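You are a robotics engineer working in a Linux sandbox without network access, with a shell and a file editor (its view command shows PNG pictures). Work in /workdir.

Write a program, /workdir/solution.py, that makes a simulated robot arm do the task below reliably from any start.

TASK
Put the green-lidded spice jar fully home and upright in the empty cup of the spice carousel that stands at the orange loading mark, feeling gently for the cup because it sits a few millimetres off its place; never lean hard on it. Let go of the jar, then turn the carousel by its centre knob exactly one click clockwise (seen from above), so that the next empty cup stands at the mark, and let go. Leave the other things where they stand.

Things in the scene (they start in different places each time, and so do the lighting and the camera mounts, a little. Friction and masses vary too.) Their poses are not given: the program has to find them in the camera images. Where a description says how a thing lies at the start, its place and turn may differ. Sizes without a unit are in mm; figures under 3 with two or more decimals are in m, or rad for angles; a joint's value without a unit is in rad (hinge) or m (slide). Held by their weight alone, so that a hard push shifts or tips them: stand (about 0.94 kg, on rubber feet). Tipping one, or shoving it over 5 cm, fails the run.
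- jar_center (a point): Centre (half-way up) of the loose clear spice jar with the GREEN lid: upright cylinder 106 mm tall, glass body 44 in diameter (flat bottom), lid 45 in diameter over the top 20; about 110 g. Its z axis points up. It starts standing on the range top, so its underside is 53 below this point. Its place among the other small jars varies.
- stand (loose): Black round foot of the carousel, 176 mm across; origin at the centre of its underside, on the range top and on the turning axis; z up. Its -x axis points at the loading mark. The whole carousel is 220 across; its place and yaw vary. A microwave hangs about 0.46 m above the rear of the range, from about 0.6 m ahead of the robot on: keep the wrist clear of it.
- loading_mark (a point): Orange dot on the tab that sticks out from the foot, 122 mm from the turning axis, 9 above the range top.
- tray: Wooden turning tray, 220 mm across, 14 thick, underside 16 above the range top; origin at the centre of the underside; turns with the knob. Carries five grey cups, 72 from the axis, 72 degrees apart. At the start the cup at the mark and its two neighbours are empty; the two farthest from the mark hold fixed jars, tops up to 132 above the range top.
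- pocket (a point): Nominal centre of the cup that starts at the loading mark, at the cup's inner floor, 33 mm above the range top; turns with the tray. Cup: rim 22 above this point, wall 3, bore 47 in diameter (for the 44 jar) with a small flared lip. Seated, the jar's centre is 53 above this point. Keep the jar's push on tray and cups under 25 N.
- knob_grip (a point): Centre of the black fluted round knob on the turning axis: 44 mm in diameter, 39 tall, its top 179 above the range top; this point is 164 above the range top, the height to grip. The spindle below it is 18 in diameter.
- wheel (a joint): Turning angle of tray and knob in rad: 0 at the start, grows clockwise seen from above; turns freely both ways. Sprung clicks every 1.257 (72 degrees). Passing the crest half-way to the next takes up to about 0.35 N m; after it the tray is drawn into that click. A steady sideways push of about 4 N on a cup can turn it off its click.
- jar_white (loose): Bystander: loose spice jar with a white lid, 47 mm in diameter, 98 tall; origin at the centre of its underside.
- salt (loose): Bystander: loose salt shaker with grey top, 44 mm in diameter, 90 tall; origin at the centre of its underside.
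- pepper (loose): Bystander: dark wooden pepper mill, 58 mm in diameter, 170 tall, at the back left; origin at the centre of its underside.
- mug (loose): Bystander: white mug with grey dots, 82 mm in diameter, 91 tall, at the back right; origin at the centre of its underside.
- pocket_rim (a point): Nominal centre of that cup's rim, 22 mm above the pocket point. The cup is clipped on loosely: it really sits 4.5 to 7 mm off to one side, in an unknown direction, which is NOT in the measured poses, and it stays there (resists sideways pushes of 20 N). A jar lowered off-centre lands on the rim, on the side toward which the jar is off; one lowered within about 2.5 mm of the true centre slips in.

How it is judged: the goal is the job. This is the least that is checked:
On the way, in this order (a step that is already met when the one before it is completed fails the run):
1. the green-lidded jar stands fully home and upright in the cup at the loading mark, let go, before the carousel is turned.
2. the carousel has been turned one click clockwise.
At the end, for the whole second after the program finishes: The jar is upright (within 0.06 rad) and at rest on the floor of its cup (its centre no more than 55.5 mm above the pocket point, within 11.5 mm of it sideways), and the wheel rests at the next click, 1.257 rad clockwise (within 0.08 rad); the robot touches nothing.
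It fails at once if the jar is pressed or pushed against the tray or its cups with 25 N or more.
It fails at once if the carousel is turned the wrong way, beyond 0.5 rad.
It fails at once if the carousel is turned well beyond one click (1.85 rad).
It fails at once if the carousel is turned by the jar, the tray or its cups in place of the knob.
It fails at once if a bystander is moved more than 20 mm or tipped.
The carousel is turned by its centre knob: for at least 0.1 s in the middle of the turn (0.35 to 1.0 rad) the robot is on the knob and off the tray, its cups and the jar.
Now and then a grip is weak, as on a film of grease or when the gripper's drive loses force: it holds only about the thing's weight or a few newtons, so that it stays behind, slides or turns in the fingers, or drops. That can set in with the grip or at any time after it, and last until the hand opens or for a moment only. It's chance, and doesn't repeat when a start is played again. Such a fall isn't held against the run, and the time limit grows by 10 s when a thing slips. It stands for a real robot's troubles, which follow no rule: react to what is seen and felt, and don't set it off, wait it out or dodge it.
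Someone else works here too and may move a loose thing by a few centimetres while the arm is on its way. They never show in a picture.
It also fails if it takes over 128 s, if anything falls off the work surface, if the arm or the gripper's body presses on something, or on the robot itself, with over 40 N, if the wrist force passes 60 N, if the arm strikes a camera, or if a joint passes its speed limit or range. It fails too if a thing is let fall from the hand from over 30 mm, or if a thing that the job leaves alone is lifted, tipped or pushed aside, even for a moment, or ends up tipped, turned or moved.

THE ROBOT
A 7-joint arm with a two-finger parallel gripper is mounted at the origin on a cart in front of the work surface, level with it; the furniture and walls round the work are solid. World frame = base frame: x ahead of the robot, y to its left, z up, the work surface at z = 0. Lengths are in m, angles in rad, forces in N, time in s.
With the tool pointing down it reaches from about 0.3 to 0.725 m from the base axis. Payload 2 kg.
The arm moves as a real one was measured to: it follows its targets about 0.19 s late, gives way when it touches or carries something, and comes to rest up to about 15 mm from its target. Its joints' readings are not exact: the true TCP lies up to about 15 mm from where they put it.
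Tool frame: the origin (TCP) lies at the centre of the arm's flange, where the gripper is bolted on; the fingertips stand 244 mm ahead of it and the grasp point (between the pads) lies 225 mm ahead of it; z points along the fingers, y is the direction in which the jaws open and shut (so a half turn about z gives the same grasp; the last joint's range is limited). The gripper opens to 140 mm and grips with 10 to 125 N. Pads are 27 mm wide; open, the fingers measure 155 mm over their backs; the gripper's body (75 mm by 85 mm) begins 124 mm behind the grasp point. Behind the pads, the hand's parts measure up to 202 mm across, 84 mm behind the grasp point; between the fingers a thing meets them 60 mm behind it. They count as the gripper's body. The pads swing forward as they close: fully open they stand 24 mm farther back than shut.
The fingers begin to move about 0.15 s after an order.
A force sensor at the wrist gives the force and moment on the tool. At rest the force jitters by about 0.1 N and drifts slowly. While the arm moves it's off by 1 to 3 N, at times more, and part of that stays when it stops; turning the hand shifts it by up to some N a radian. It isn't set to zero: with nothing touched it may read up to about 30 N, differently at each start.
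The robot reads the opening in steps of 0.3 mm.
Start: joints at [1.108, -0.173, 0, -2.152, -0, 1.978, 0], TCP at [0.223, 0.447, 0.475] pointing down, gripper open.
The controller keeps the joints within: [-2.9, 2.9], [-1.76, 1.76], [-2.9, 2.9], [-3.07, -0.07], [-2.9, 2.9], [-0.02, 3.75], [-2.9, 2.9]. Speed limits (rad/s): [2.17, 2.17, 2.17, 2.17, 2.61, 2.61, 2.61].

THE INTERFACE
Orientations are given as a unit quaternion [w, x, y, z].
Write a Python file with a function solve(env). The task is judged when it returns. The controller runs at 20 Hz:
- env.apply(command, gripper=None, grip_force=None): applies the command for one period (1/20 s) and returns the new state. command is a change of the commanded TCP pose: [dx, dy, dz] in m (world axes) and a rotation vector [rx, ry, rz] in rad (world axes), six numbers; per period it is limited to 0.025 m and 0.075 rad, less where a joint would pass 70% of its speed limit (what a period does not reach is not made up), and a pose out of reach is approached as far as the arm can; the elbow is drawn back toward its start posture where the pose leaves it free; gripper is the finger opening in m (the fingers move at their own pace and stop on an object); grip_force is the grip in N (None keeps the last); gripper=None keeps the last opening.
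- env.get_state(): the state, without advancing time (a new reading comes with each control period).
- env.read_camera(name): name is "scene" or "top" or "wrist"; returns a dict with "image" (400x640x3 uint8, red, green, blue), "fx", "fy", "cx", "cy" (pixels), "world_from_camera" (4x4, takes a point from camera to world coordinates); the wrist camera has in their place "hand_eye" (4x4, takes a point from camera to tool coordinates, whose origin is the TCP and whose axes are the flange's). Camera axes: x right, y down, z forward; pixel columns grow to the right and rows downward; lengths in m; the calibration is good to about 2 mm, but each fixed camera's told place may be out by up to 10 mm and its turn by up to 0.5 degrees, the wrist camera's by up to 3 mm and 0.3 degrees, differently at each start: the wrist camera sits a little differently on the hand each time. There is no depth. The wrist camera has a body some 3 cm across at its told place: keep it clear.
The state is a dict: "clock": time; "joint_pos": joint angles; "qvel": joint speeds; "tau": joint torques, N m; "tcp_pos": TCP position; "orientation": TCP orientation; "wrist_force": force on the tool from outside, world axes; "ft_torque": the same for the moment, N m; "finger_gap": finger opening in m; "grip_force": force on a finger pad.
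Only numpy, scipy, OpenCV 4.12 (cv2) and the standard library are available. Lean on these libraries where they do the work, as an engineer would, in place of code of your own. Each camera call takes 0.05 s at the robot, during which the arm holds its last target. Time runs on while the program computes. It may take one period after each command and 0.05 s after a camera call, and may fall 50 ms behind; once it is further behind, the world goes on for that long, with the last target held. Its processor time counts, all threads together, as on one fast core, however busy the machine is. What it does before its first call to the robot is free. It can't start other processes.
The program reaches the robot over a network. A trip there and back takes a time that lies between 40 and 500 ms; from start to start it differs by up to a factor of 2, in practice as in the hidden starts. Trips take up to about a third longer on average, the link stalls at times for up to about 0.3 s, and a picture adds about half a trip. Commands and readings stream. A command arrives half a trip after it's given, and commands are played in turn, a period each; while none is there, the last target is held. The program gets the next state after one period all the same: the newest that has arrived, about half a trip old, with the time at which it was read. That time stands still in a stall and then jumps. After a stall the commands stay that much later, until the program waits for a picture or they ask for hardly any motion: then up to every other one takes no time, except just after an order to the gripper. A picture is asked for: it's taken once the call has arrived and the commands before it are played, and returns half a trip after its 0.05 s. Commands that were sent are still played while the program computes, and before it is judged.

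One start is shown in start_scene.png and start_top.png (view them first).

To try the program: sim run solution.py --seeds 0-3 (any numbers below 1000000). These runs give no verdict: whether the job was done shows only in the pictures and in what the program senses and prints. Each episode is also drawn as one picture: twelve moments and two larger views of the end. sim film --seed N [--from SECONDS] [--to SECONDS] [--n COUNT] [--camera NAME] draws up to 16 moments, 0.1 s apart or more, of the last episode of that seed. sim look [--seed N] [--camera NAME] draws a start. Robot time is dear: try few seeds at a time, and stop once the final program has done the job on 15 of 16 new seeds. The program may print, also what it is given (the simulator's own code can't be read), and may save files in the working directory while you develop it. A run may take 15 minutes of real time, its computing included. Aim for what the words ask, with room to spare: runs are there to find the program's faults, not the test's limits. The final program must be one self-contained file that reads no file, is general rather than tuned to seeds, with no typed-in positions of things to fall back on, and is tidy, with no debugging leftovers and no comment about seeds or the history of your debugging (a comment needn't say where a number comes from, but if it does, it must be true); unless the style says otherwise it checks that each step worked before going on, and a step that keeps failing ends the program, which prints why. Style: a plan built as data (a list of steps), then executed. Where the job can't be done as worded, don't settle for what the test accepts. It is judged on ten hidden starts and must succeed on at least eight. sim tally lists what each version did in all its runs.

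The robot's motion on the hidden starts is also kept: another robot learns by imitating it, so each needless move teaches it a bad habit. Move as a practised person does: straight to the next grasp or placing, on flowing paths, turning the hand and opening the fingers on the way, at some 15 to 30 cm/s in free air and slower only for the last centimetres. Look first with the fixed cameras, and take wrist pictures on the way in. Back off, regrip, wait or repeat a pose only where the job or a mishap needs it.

View /workdir/start_scene.png

View /workdir/start_top.png

```bash
cd /workdir; ls -la; sim --help; sim run --help; sim look --help; sim film --help; nproc; python3 -c "import scipy, matplotlib; print(scipy.__version__)"
```

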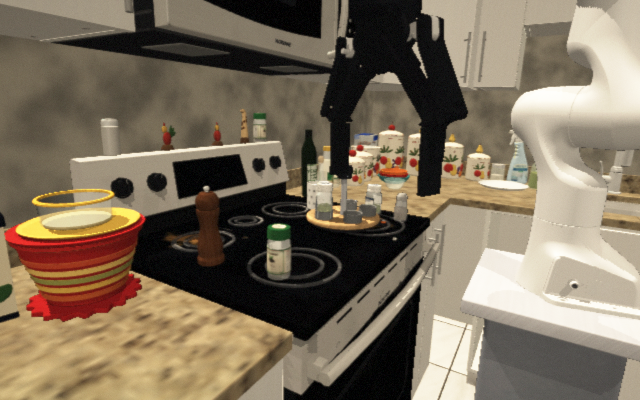

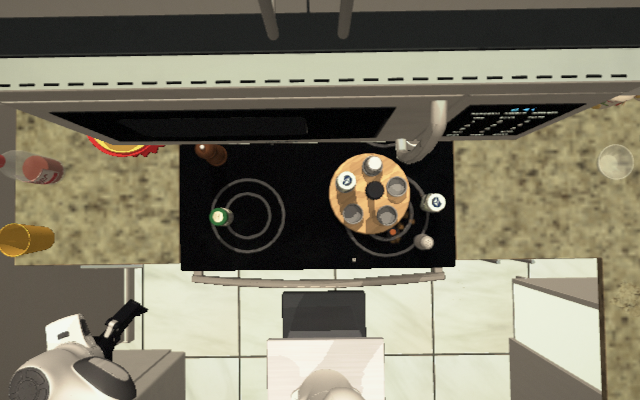

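```text
total 768
drwxr-xr-x  3 agent agent   4096 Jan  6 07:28 .
drwxr-xr-x 23 root  root    4096 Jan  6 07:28 ..
drwxr-xr-x  2 agent agent   4096 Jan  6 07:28 pics
-rw-r--r--  1 agent agent 424423 Jan  1  1970 start_scene.png
-rw-r--r--  1 agent agent 345168 Jan  1  1970 start_top.png
usage: sim [-h] {run,look,film,tally} ...

positional arguments:
  {run,look,film,tally}

options:
  -h, --help            show this help message and exit
usage: sim run [-h] [--seeds SEEDS] [--film] program

positional arguments:
  program

options:
  -h, --help     show this help message and exit
  --seeds SEEDS
  --film
usage: sim look [-h] [--seed SEED] [--camera CAMERA]

options:
  -h, --help       show this help message and exit
  --seed SEED
  --camera CAMERA
usage: sim film [-h] [--seed SEED] [--from START] [--to STOP] [--n N]
                [--camera CAMERA]

options:
  -h, --help       show this help message and exit
  --seed SEED
  --from START
  --to STOP
  --n N
  --camera CAMERA
4
Traceback (most recent call last):
  File "<string>", line 1, in <module>
    import scipy, matplotlib; print(scipy.__version__)
    ^^^^^^^^^^^^^^^^^^^^^^^^
ModuleNotFoundError: No module named 'matplotlib'
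```

```bash
cd /workdir; for s in 1 2 3; do sim look --seed $s --camera top; done; sim look --seed 1 --camera wrist; ls -la pics; python3 -c "import scipy,cv2,numpy,sys; print(scipy.__version__,cv2.__version__,numpy.__version__,sys.version)"; sim tally
```

```text
picture: /workdir/pics/look_1.png
picture: /workdir/pics/look_2.png
picture: /workdir/pics/look_3.png
picture: /workdir/pics/look_4.png
total 1416
drwxr-xr-x 2 agent agent   4096 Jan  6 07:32 .
drwxr-xr-x 3 agent agent   4096 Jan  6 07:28 ..
-rw-r--r-- 1 agent agent 346248 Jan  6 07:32 look_1.png
-rw-r--r-- 1 agent agent 352616 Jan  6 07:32 look_2.png
-rw-r--r-- 1 agent agent 343943 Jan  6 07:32 look_3.png
-rw-r--r-- 1 agent agent 392702 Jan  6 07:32 look_4.png
1.16.1 4.12.0 2.3.5 3.13.15 (main, Aug  5 2026, 12:25:43) [GCC 15.3.0]
no runs yet
```

View /workdir/pics/look_1.png

View /workdir/pics/look_2.png

View /workdir/pics/look_3.png

View /workdir/pics/look_4.png

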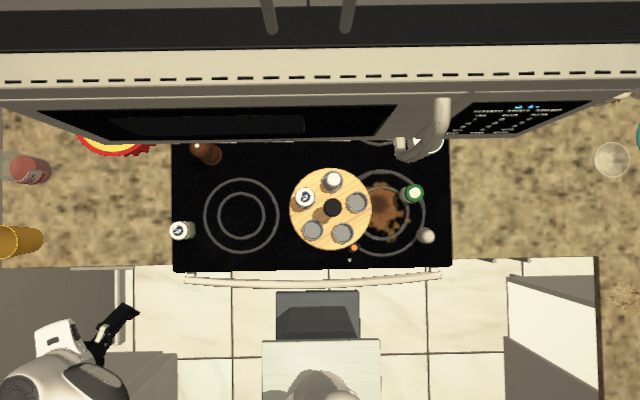

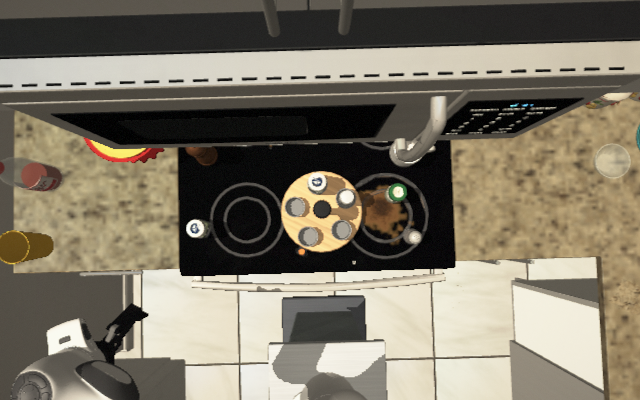

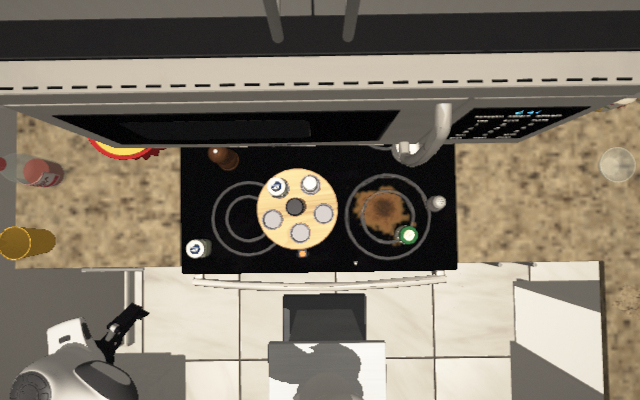

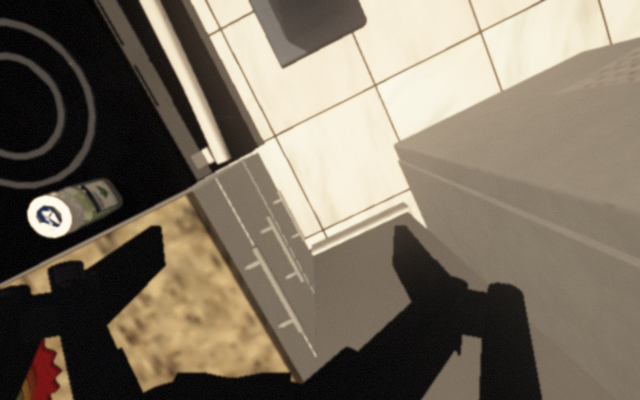

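```bash
cd /workdir; mkdir -p data; cat > probe0.py <<'E'
import numpy as np, pickle, os, time
def solve(env):
    d={'state':env.get_state()}
    for n in ('top','scene','wrist'):
        d[n]=env.read_camera(n)
        print(n, env.get_state()['clock'])
    k=len([f for f in os.listdir('data') if f.startswith('s0_')])
    pickle.dump(d,open(f'data/s0_{k}_{os.getpid()}.pkl','wb'))
    np.set_printoptions(precision=4,suppress=True)
    print(d['state'])
    for n in ('top','scene','wrist'):
        print(n,{k:v for k,v in d[n].items() if k!='image'})
E
time sim run probe0.py --seeds 0-1; ls data pics
```

```text
seed 0: ran (3.02 s)
  peaks (forces smoothed over 0.04 s; joint_speed as a share of its limit): {'wrist_N': 0.04, 'joint_speed': 0.0}
  printed:
    top 0.3833
    scene 0.9833
    wrist 1.5417
    {'clock': 0.0, 'joint_pos': array([ 1.108 , -0.1741, -0.0002, -2.1509, -0.    ,  1.9786,  0.    ]), 'qvel': array([-0.0023, -0.0011, -0.002 ,  0.0005,  0.0012,  0.0036,  0.0002]), 'tau': array([  0.0048, -25.2196,  -0.1496,  23.678 ,   0.6545,   2.4764,
            -0.0384]), 'tcp_pos': array([0.2234, 0.4474, 0.4758]), 'orientation': array([-0.0005,  0.8505,  0.526 ,  0.0007]), 'wrist_force': array([  7.2818,  13.9714, -23.4005]), 'ft_torque': array([ 0.3258, -0.4326, -0.1587]), 'grip_force': 0.0, 'finger_gap': 0.139988}
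    top {'fx': 528.0810399473651, 'fy': 528.0810399473651, 'cx': 316.122774725765, 'cy': 199.66133461189386, 'world_from_camera': array([[-0.0002, -0.9982,  0.0606,  0.4744],
           [-1.    ,  0.0001, -0.0012,  0.0319],
           [ 0.0012, -0.0606, -0.9982,  1.4326],
           [ 0.    ,  0.    ,  0.    ,  1.    ]])}
    scene {'fx': 371.689098721537, 'fy': 371.689098721537, 'cx': 322.71888523281694, 'cy': 194.59309868538733, 'world_from_camera': array([[-0.8761, -0.0754,  0.4761,  0.0659],
           [-0.4814,  0.1878, -0.8561,  0.8085],
           [-0.0248, -0.9793, -0.2009,  0.3041],
           [ 0.    ,  0.    ,  0.    ,  1.    ]])}
    wrist {'fx': 345.97897978395065, 'fy': 345.97897978395065, 'cx': 313.734640560123, 'cy': 196.706551015612, 'hand_eye': array([[ 0.0001,  0.9736,  0.2282, -0.0765],
           [-1.    ,  0.    ,  0.0004, -0.0187],
           [ 0.0003, -0.2282,  0.9736,  0.0202],
           [ 0.    ,  0.    ,  0.    ,  1.    ]])}
seed 1: ran (3.0 s)
  peaks (forces smoothed over 0.04 s; joint_speed as a share of its limit): {'wrist_N': 0.04, 'joint_speed': 0.0}
  printed:
    top 0.3833
    scene 1.0083
    wrist 1.4917
    {'clock': 0.0, 'joint_pos': array([ 1.108 , -0.1741, -0.0002, -2.1509,  0.    ,  1.9786, -0.    ]), 'qvel': array([-0.002 , -0.0003,  0.0024,  0.0025,  0.0015,  0.0019,  0.0009]), 'tau': array([  0.0081, -25.1953,  -0.1379,  23.7069,   0.6762,   2.4857,
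            -0.0388]), 'tcp_pos': array([0.2234, 0.4474, 0.4758]), 'orientation': array([-0.0005,  0.8505,  0.526 ,  0.0007]), 'wrist_force': array([  2.0739, -13.3365,  -6.0346]), 'ft_torque': array([-0.1426,  0.049 , -0.1728]), 'grip_force': 0.0, 'finger_gap': 0.139988}
    top {'fx': 528.0810399473651, 'fy': 528.0810399473651, 'cx': 316.122774725765, 'cy': 199.66133461189386, 'world_from_camera': array([[-0.0192, -0.9992,  0.0364,  0.4693],
           [-0.9998,  0.019 , -0.0039,  0.0227],
           [ 0.0032, -0.0365, -0.9993,  1.425 ],
           [ 0.    ,  0.    ,  0.    ,  1.    ]])}
    scene {'fx': 371.689098721537, 'fy': 371.689098721537, 'cx': 322.71888523281694, 'cy': 194.59309868538733, 'world_from_camera': array([[-0.8572, -0.102 ,  0.5049,  0.0838],
           [-0.515 ,  0.1812, -0.8378,  0.828 ],
           [-0.0061, -0.9781, -0.2079,  0.3029],
           [ 0.    ,  0.    ,  0.    ,  1.    ]])}
    wrist {'fx': 345.97897978395065, 'fy': 345.97897978395065, 'cx': 313.734640560123, 'cy': 196.706551015612, 'hand_eye': array([[ 0.0001,  0.9736,  0.2282, -0.0765],
           [-1.    ,  0.    ,  0.0004, -0.0187],
           [ 0.0003, -0.2282,  0.9736,  0.0202],
           [ 0.    ,  0.    ,  0.    ,  1.    ]])}
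2 run
data:
s0_0_950.pkl
s0_1_948.pkl

pics:
look_1.png
look_2.png
look_3.png
look_4.png

real	0m23.062s
user	0m0.072s
sys	0m0.039s
```

```bash
cd /workdir; rm data/*; cat > probe0.py <<'E'
import numpy as np, pickle, os, time
def solve(env):
    d={'state':env.get_state()}
    for n in ('top','scene'):
        d[n]=env.read_camera(n)
    name=f'data/s0_{time.time_ns()}.pkl'
    pickle.dump(d,open(name,'wb'))
    print(name, env.get_state()['clock'])
E
time sim run probe0.py --seeds 0-11 | grep -v peaks; ls data pics
```

```text
seed 0: ran (2.45 s)
  printed:
    data/s0_1799220854041182675.pkl 0.9833
seed 1: ran (2.47 s)
  printed:
    data/s0_1799220852378208593.pkl 1.0083
seed 2: ran (2.05 s)
  printed:
    data/s0_1799220857573350549.pkl 0.6417
seed 3: ran (2.3 s)
  printed:
    data/s0_1799220860902810101.pkl 0.825
seed 4: ran (2.51 s)
  printed:
    data/s0_1799220888407318746.pkl 1.0333
seed 5: ran (2.48 s)
  printed:
    data/s0_1799220895882880784.pkl 1.0083
seed 6: ran (2.36 s)
  printed:
    data/s0_1799220895732581987.pkl 0.9083
seed 7: ran (2.48 s)
  printed:
    data/s0_1799220900470092076.pkl 1.0167
seed 8: ran (2.34 s)
  printed:
    data/s0_1799220919288565496.pkl 0.9
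seed 9: ran (2.13 s)
  printed:
    data/s0_1799220923564375002.pkl 0.7
seed 10: ran (2.18 s)
  printed:
    data/s0_1799220922658319415.pkl 0.7583
seed 11: ran (2.07 s)
  printed:
    data/s0_1799220929170098921.pkl 0.6667
12 run
data:
s0_1799220852378208593.pkl
s0_1799220854041182675.pkl
s0_1799220857573350549.pkl
s0_1799220860902810101.pkl
s0_1799220888407318746.pkl
s0_1799220895732581987.pkl
s0_1799220895882880784.pkl
s0_1799220900470092076.pkl
s0_1799220919288565496.pkl
s0_1799220922658319415.pkl
s0_1799220923564375002.pkl
s0_1799220929170098921.pkl

pics:
look_1.png
look_2.png
look_3.png
look_4.png

real	1m36.470s
user	0m0.107s
sys	0m0.059s
```

```bash
cd /workdir/data; i=0; for n in 54041182675 52378208593 57573350549 60902810101 88407318746 95882880784 95732581987 00470092076 19288565496 23564375002 22658319415 29170098921; do mv s0_*$n.pkl start_$i.pkl; i=$((i+1)); done; cd ..; cat > mont.py <<'E'
import pickle,cv2,numpy as np
T=[];S=[]
for i in range(12):
    d=pickle.load(open(f'data/start_{i}.pkl','rb'))
    T.append(cv2.resize(d['top']['image'][125:285,165:470,::-1],None,fx=2,fy=2,interpolation=cv2.INTER_CUBIC))
    S.append(cv2.resize(d['scene']['image'][140:320,160:465,::-1],None,fx=2,fy=2,interpolation=cv2.INTER_CUBIC))
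for n,A in (('t',T),('s',S)):
    cv2.imwrite(f'pics/m_{n}.png',np.vstack([np.hstack(A[i:i+3]) for i in range(0,12,3)]))
E
python3 mont.py
```

View /workdir/pics/m_t.png

View /workdir/pics/m_s.png

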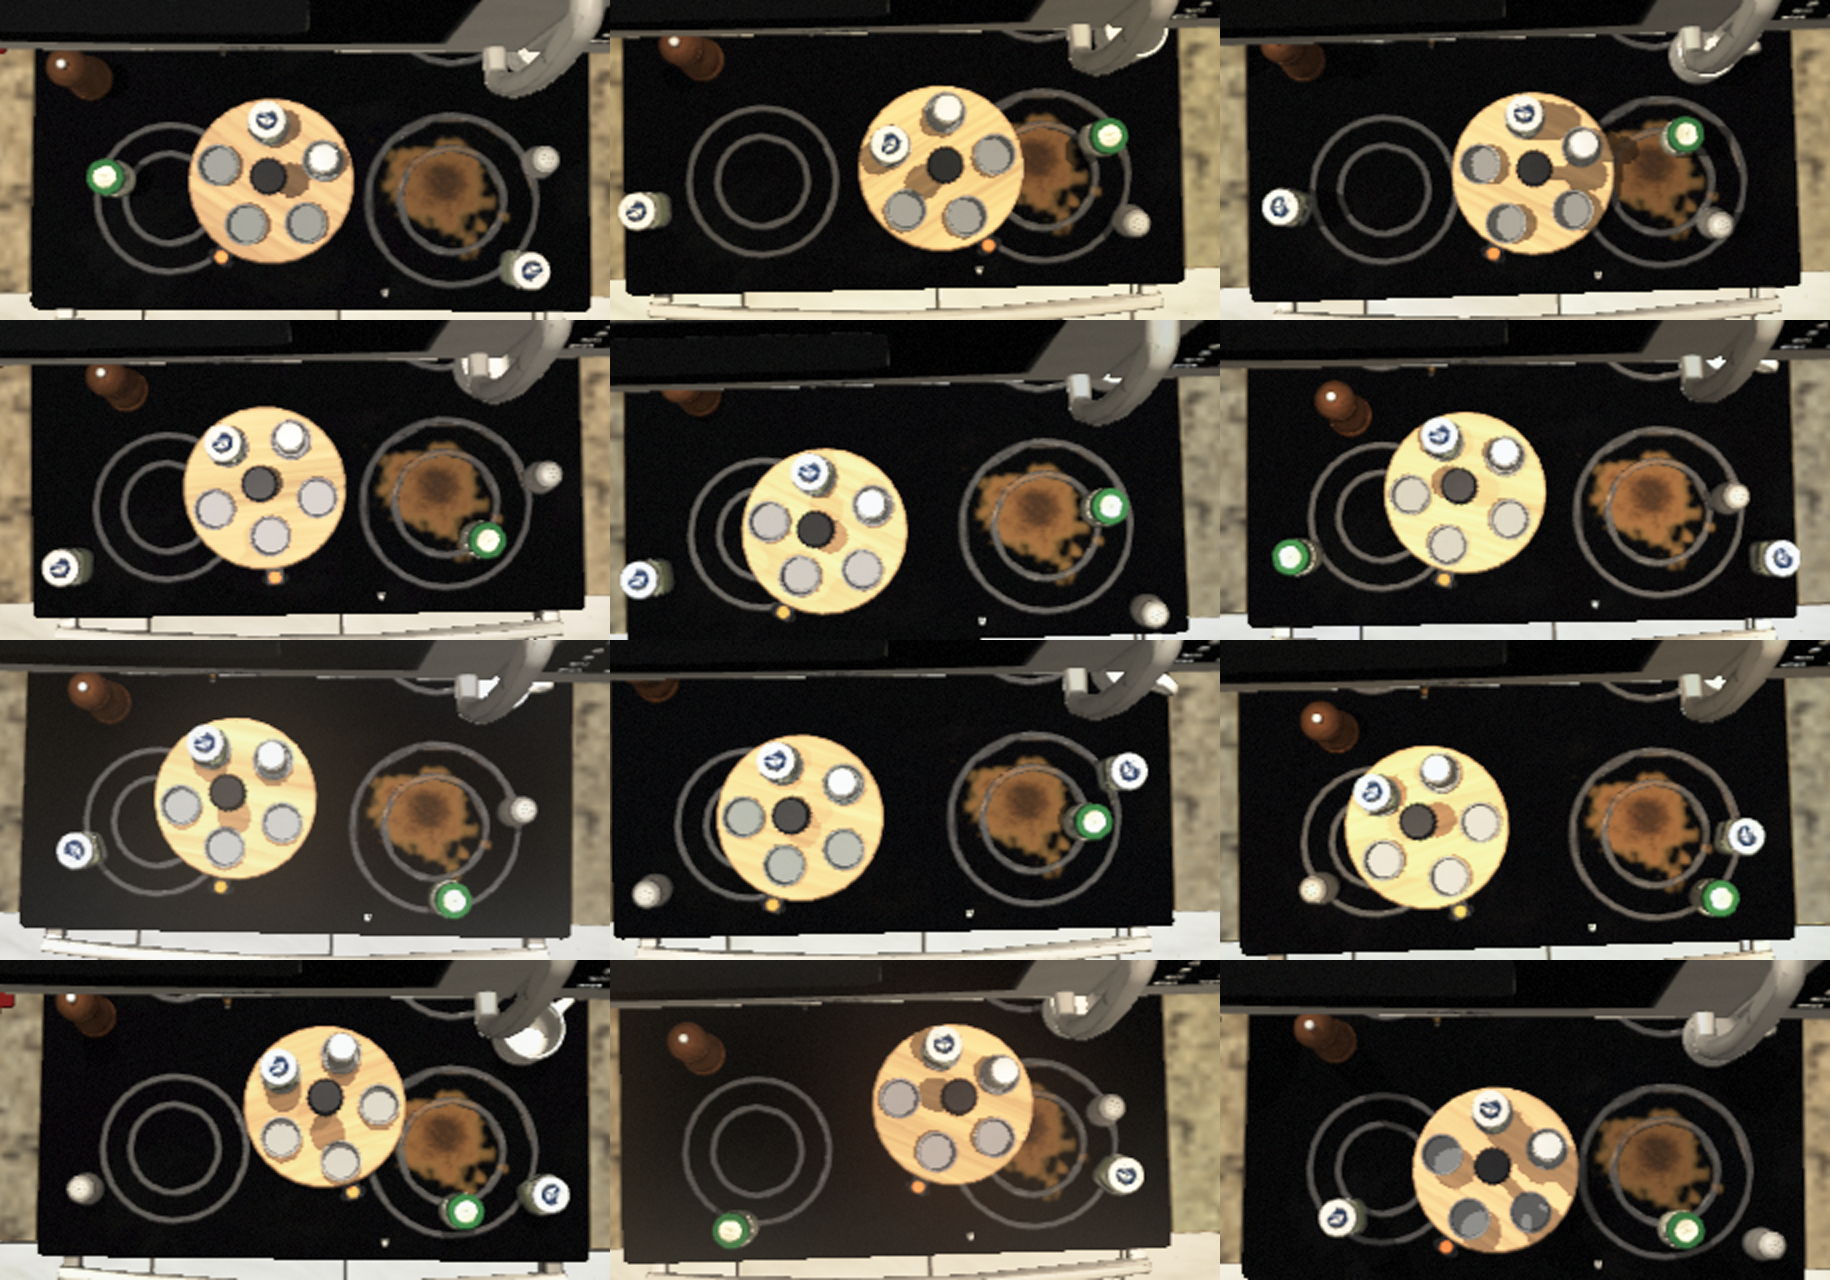

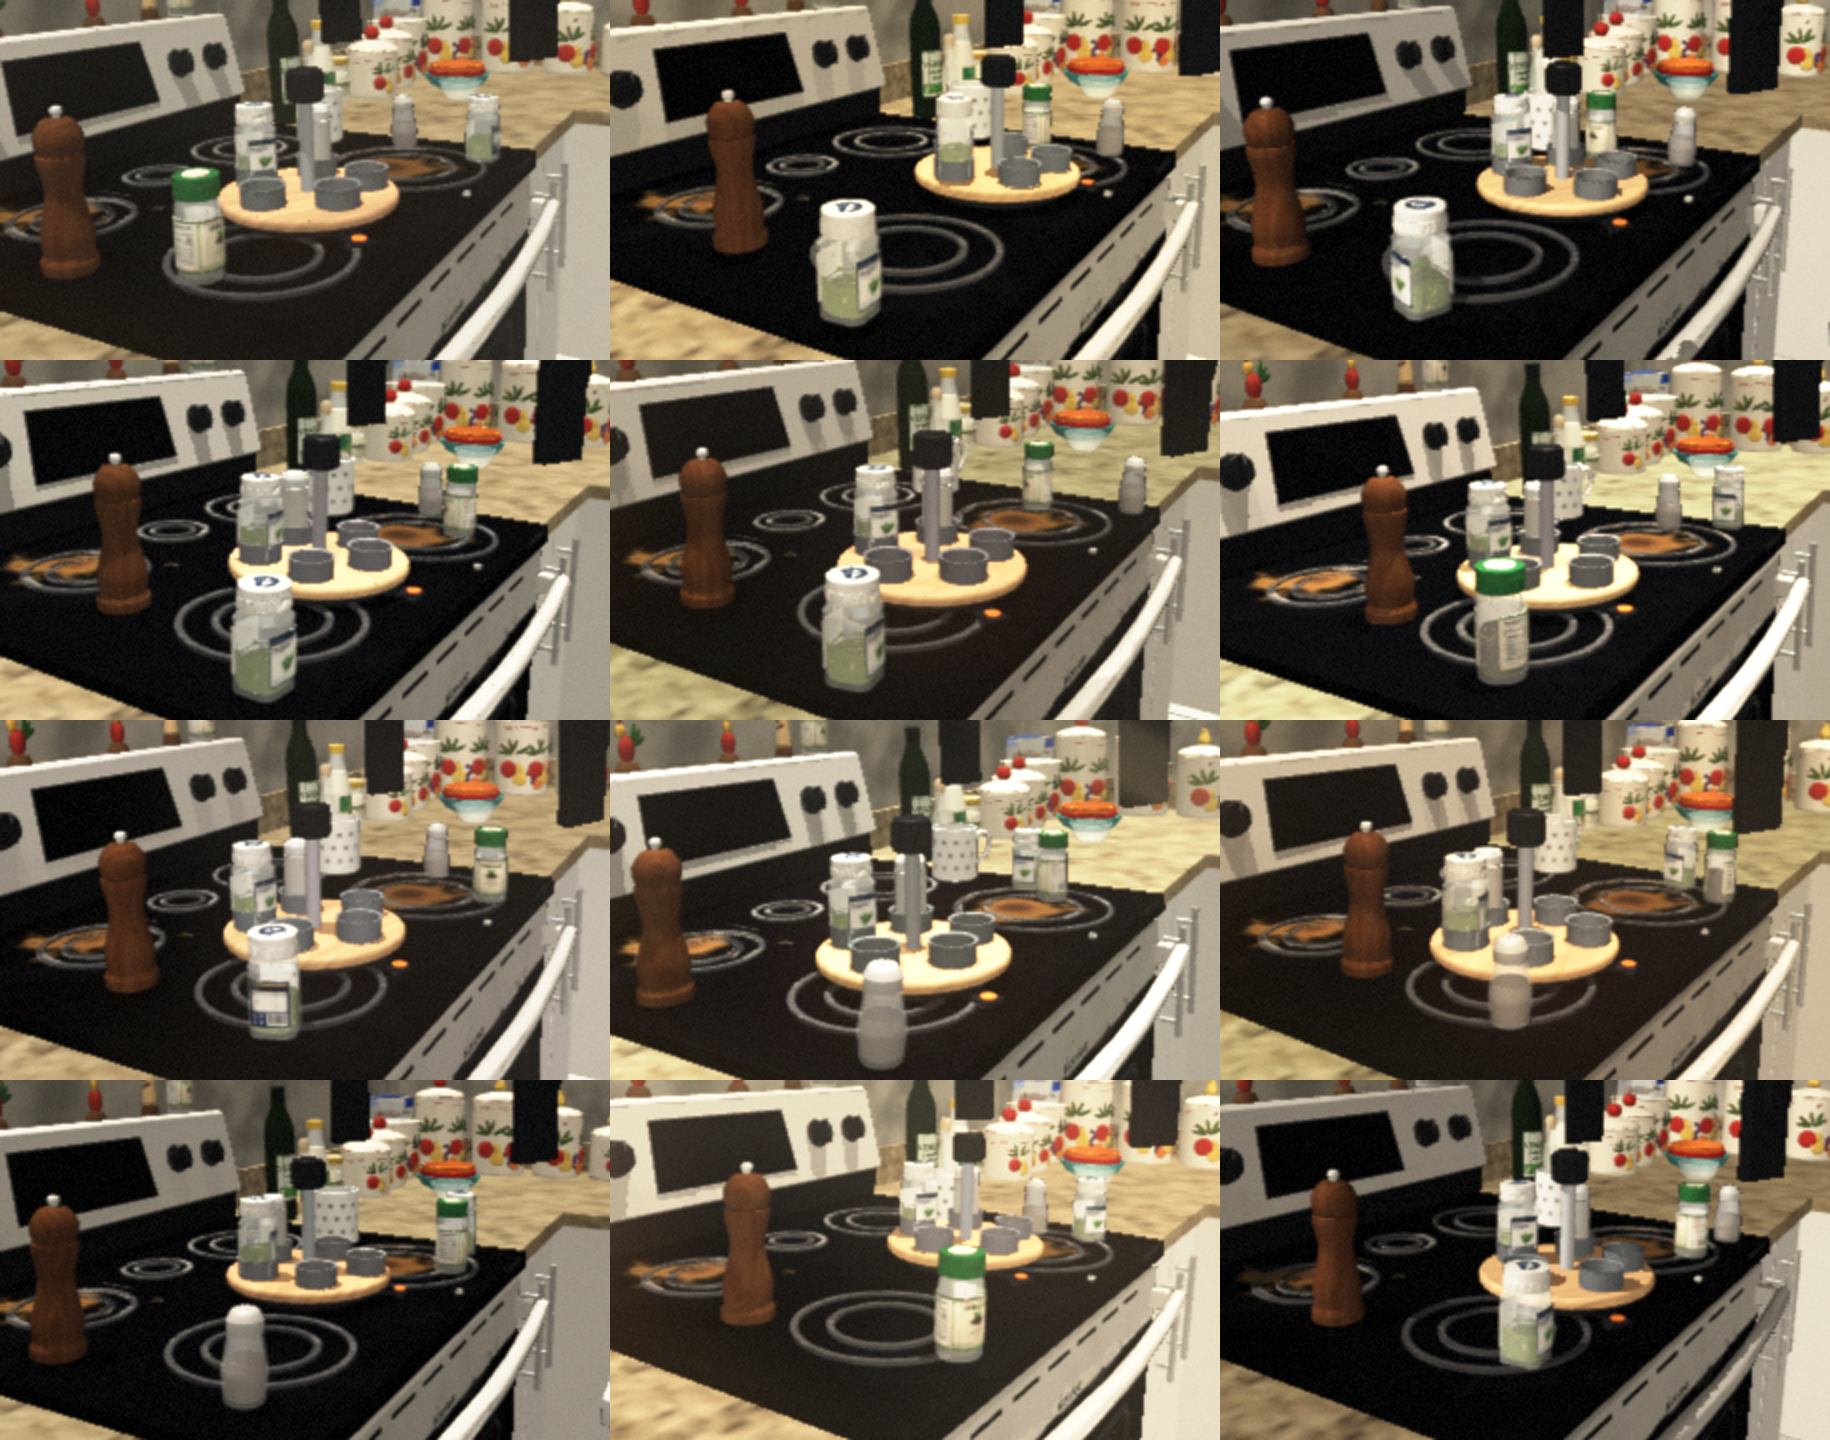

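```bash
cd /workdir; cat > v0.py <<'E'
import numpy as np, cv2
from scipy.spatial.transform import Rotation as Rot
class View:
    def __init__(s, pic, T):
        s.img=pic['image']; s.T=np.asarray(T); s.f=np.array([pic['fx'],pic['fy']]); s.c=np.array([pic['cx'],pic['cy']])
    def project(s,p):
        q=(np.asarray(p)-s.T[:3,3])@s.T[:3,:3]
        return q[...,:2]/q[...,2:]*s.f+s.c
    def on_plane(s,uv,z):
        uv=np.asarray(uv,float)
        d=np.concatenate([(uv-s.c)/s.f,np.ones(uv.shape[:-1]+(1,))],-1)@s.T[:3,:3].T
        return s.T[:3,3]+d*((z-s.T[2,3])/d[...,2:])
    def plan(s,lo,hi,z,step):
        x,y=np.meshgrid(np.arange(lo[0],hi[0],step),np.arange(lo[1],hi[1],step),indexing='ij')
        P=np.stack([x,y,np.full_like(x,z)],-1)
        uv=s.project(P).astype(np.float32)
        return cv2.remap(s.img,uv[...,0],uv[...,1],cv2.INTER_LINEAR),P
def disc(r0,r1,step,R):
    n=int(R/step)+1; a=np.arange(-n,n+1)*step; r=np.hypot(*np.meshgrid(a,a))
    k=((r>=r0)&(r<=r1)).astype(np.float32); return k/k.sum()
def green(img):
    h=cv2.cvtColor(img,cv2.COLOR_RGB2HSV)
    return ((h[...,0]>50)&(h[...,0]<85)&(h[...,1]>90)&(h[...,2]>35)).astype(np.float32)
def wood(img):
    h=cv2.cvtColor(img,cv2.COLOR_RGB2HSV)
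    return ((h[...,0]>6)&(h[...,0]<35)&(h[...,1]>60)&(h[...,2]>70)).astype(np.float32)
def survey(v):
    lo,hi=(0.25,-0.5),(0.8,0.5); st=0.002
    im,P=v.plan(lo,hi,0.102,st)
    sc=cv2.filter2D(green(im),-1,disc(0.012,0.0235,st,0.024))
    i=np.unravel_index(sc.argmax(),sc.shape); jar=P[i][:2]; js=sc[i]
    im,P=v.plan(lo,hi,0.03,st)
    w=wood(im)*im[...,0]/255
    sc=cv2.filter2D(w,-1,disc(0.100,0.109,st,0.125)-disc(0.112,0.122,st,0.125))
    i=np.unravel_index(sc.argmax(),sc.shape); c=P[i][:2]; cs=sc[i]
    im,P=v.plan(c-0.15,c+0.15,0.009,0.001)
    f=im.astype(np.float32); o=f[...,0]-f[...,2]
    sc=cv2.filter2D(o,-1,disc(0,0.007,0.001,0.015)-disc(0.011,0.015,0.001,0.015))
    r=np.linalg.norm(P[...,:2]-c,axis=-1); sc[abs(r-0.122)>0.007]=0
    i=np.unravel_index(sc.argmax(),sc.shape); m=P[i][:2]
    return jar,c,np.arctan2(*(c-m)[::-1]),(js,cs,sc[i],r[i])
if __name__=='__main__':
    import pickle
    np.set_printoptions(precision=3,suppress=True)
    for i in range(12):
        d=pickle.load(open(f'data/start_{i}.pkl','rb'))['top']
        j,c,y,s=survey(View(d,d['world_from_camera'])); print(i,j,c,round(y,2),np.array(s))
E
python3 v0.py
```

```text
0 [0.522 0.282] [0.52  0.072] -0.59 [  0.713   0.818 131.88    0.124]
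1 [ 0.53 -0.23] [ 0.496 -0.02 ] 0.53 [  0.747   0.79  141.037   0.122]
2 [ 0.556 -0.192] [0.514 0.006] -0.49 [  0.735   0.783 144.532   0.123]
3 [ 0.44  -0.222] [0.514 0.066] 0.1 [  0.701   0.852 127.465   0.124]
4 [ 0.502 -0.234] [0.484 0.128] -0.52 [  0.698   0.815 119.186   0.122]
5 [0.438 0.314] [0.52  0.094] -0.26 [  0.771   0.795 119.266   0.122]
6 [ 0.396 -0.192] [0.524 0.098] -0.14 [  0.564   0.788 111.084   0.124]
7 [ 0.488 -0.234] [0.5   0.142] -0.32 [  0.744   0.841 124.815   0.122]
8 [ 0.402 -0.242] [0.506 0.134] 0.35 [  0.753   0.829 113.309   0.122]
9 [ 0.42  -0.174] [0.56  0.008] 0.34 [  0.71    0.754 123.568   0.124]
10 [0.388 0.236] [ 0.546 -0.056] -0.42 [  0.604   0.723 126.825   0.123]
11 [ 0.402 -0.186] [0.478 0.054] -0.56 [  0.72    0.791 152.042   0.124]
```

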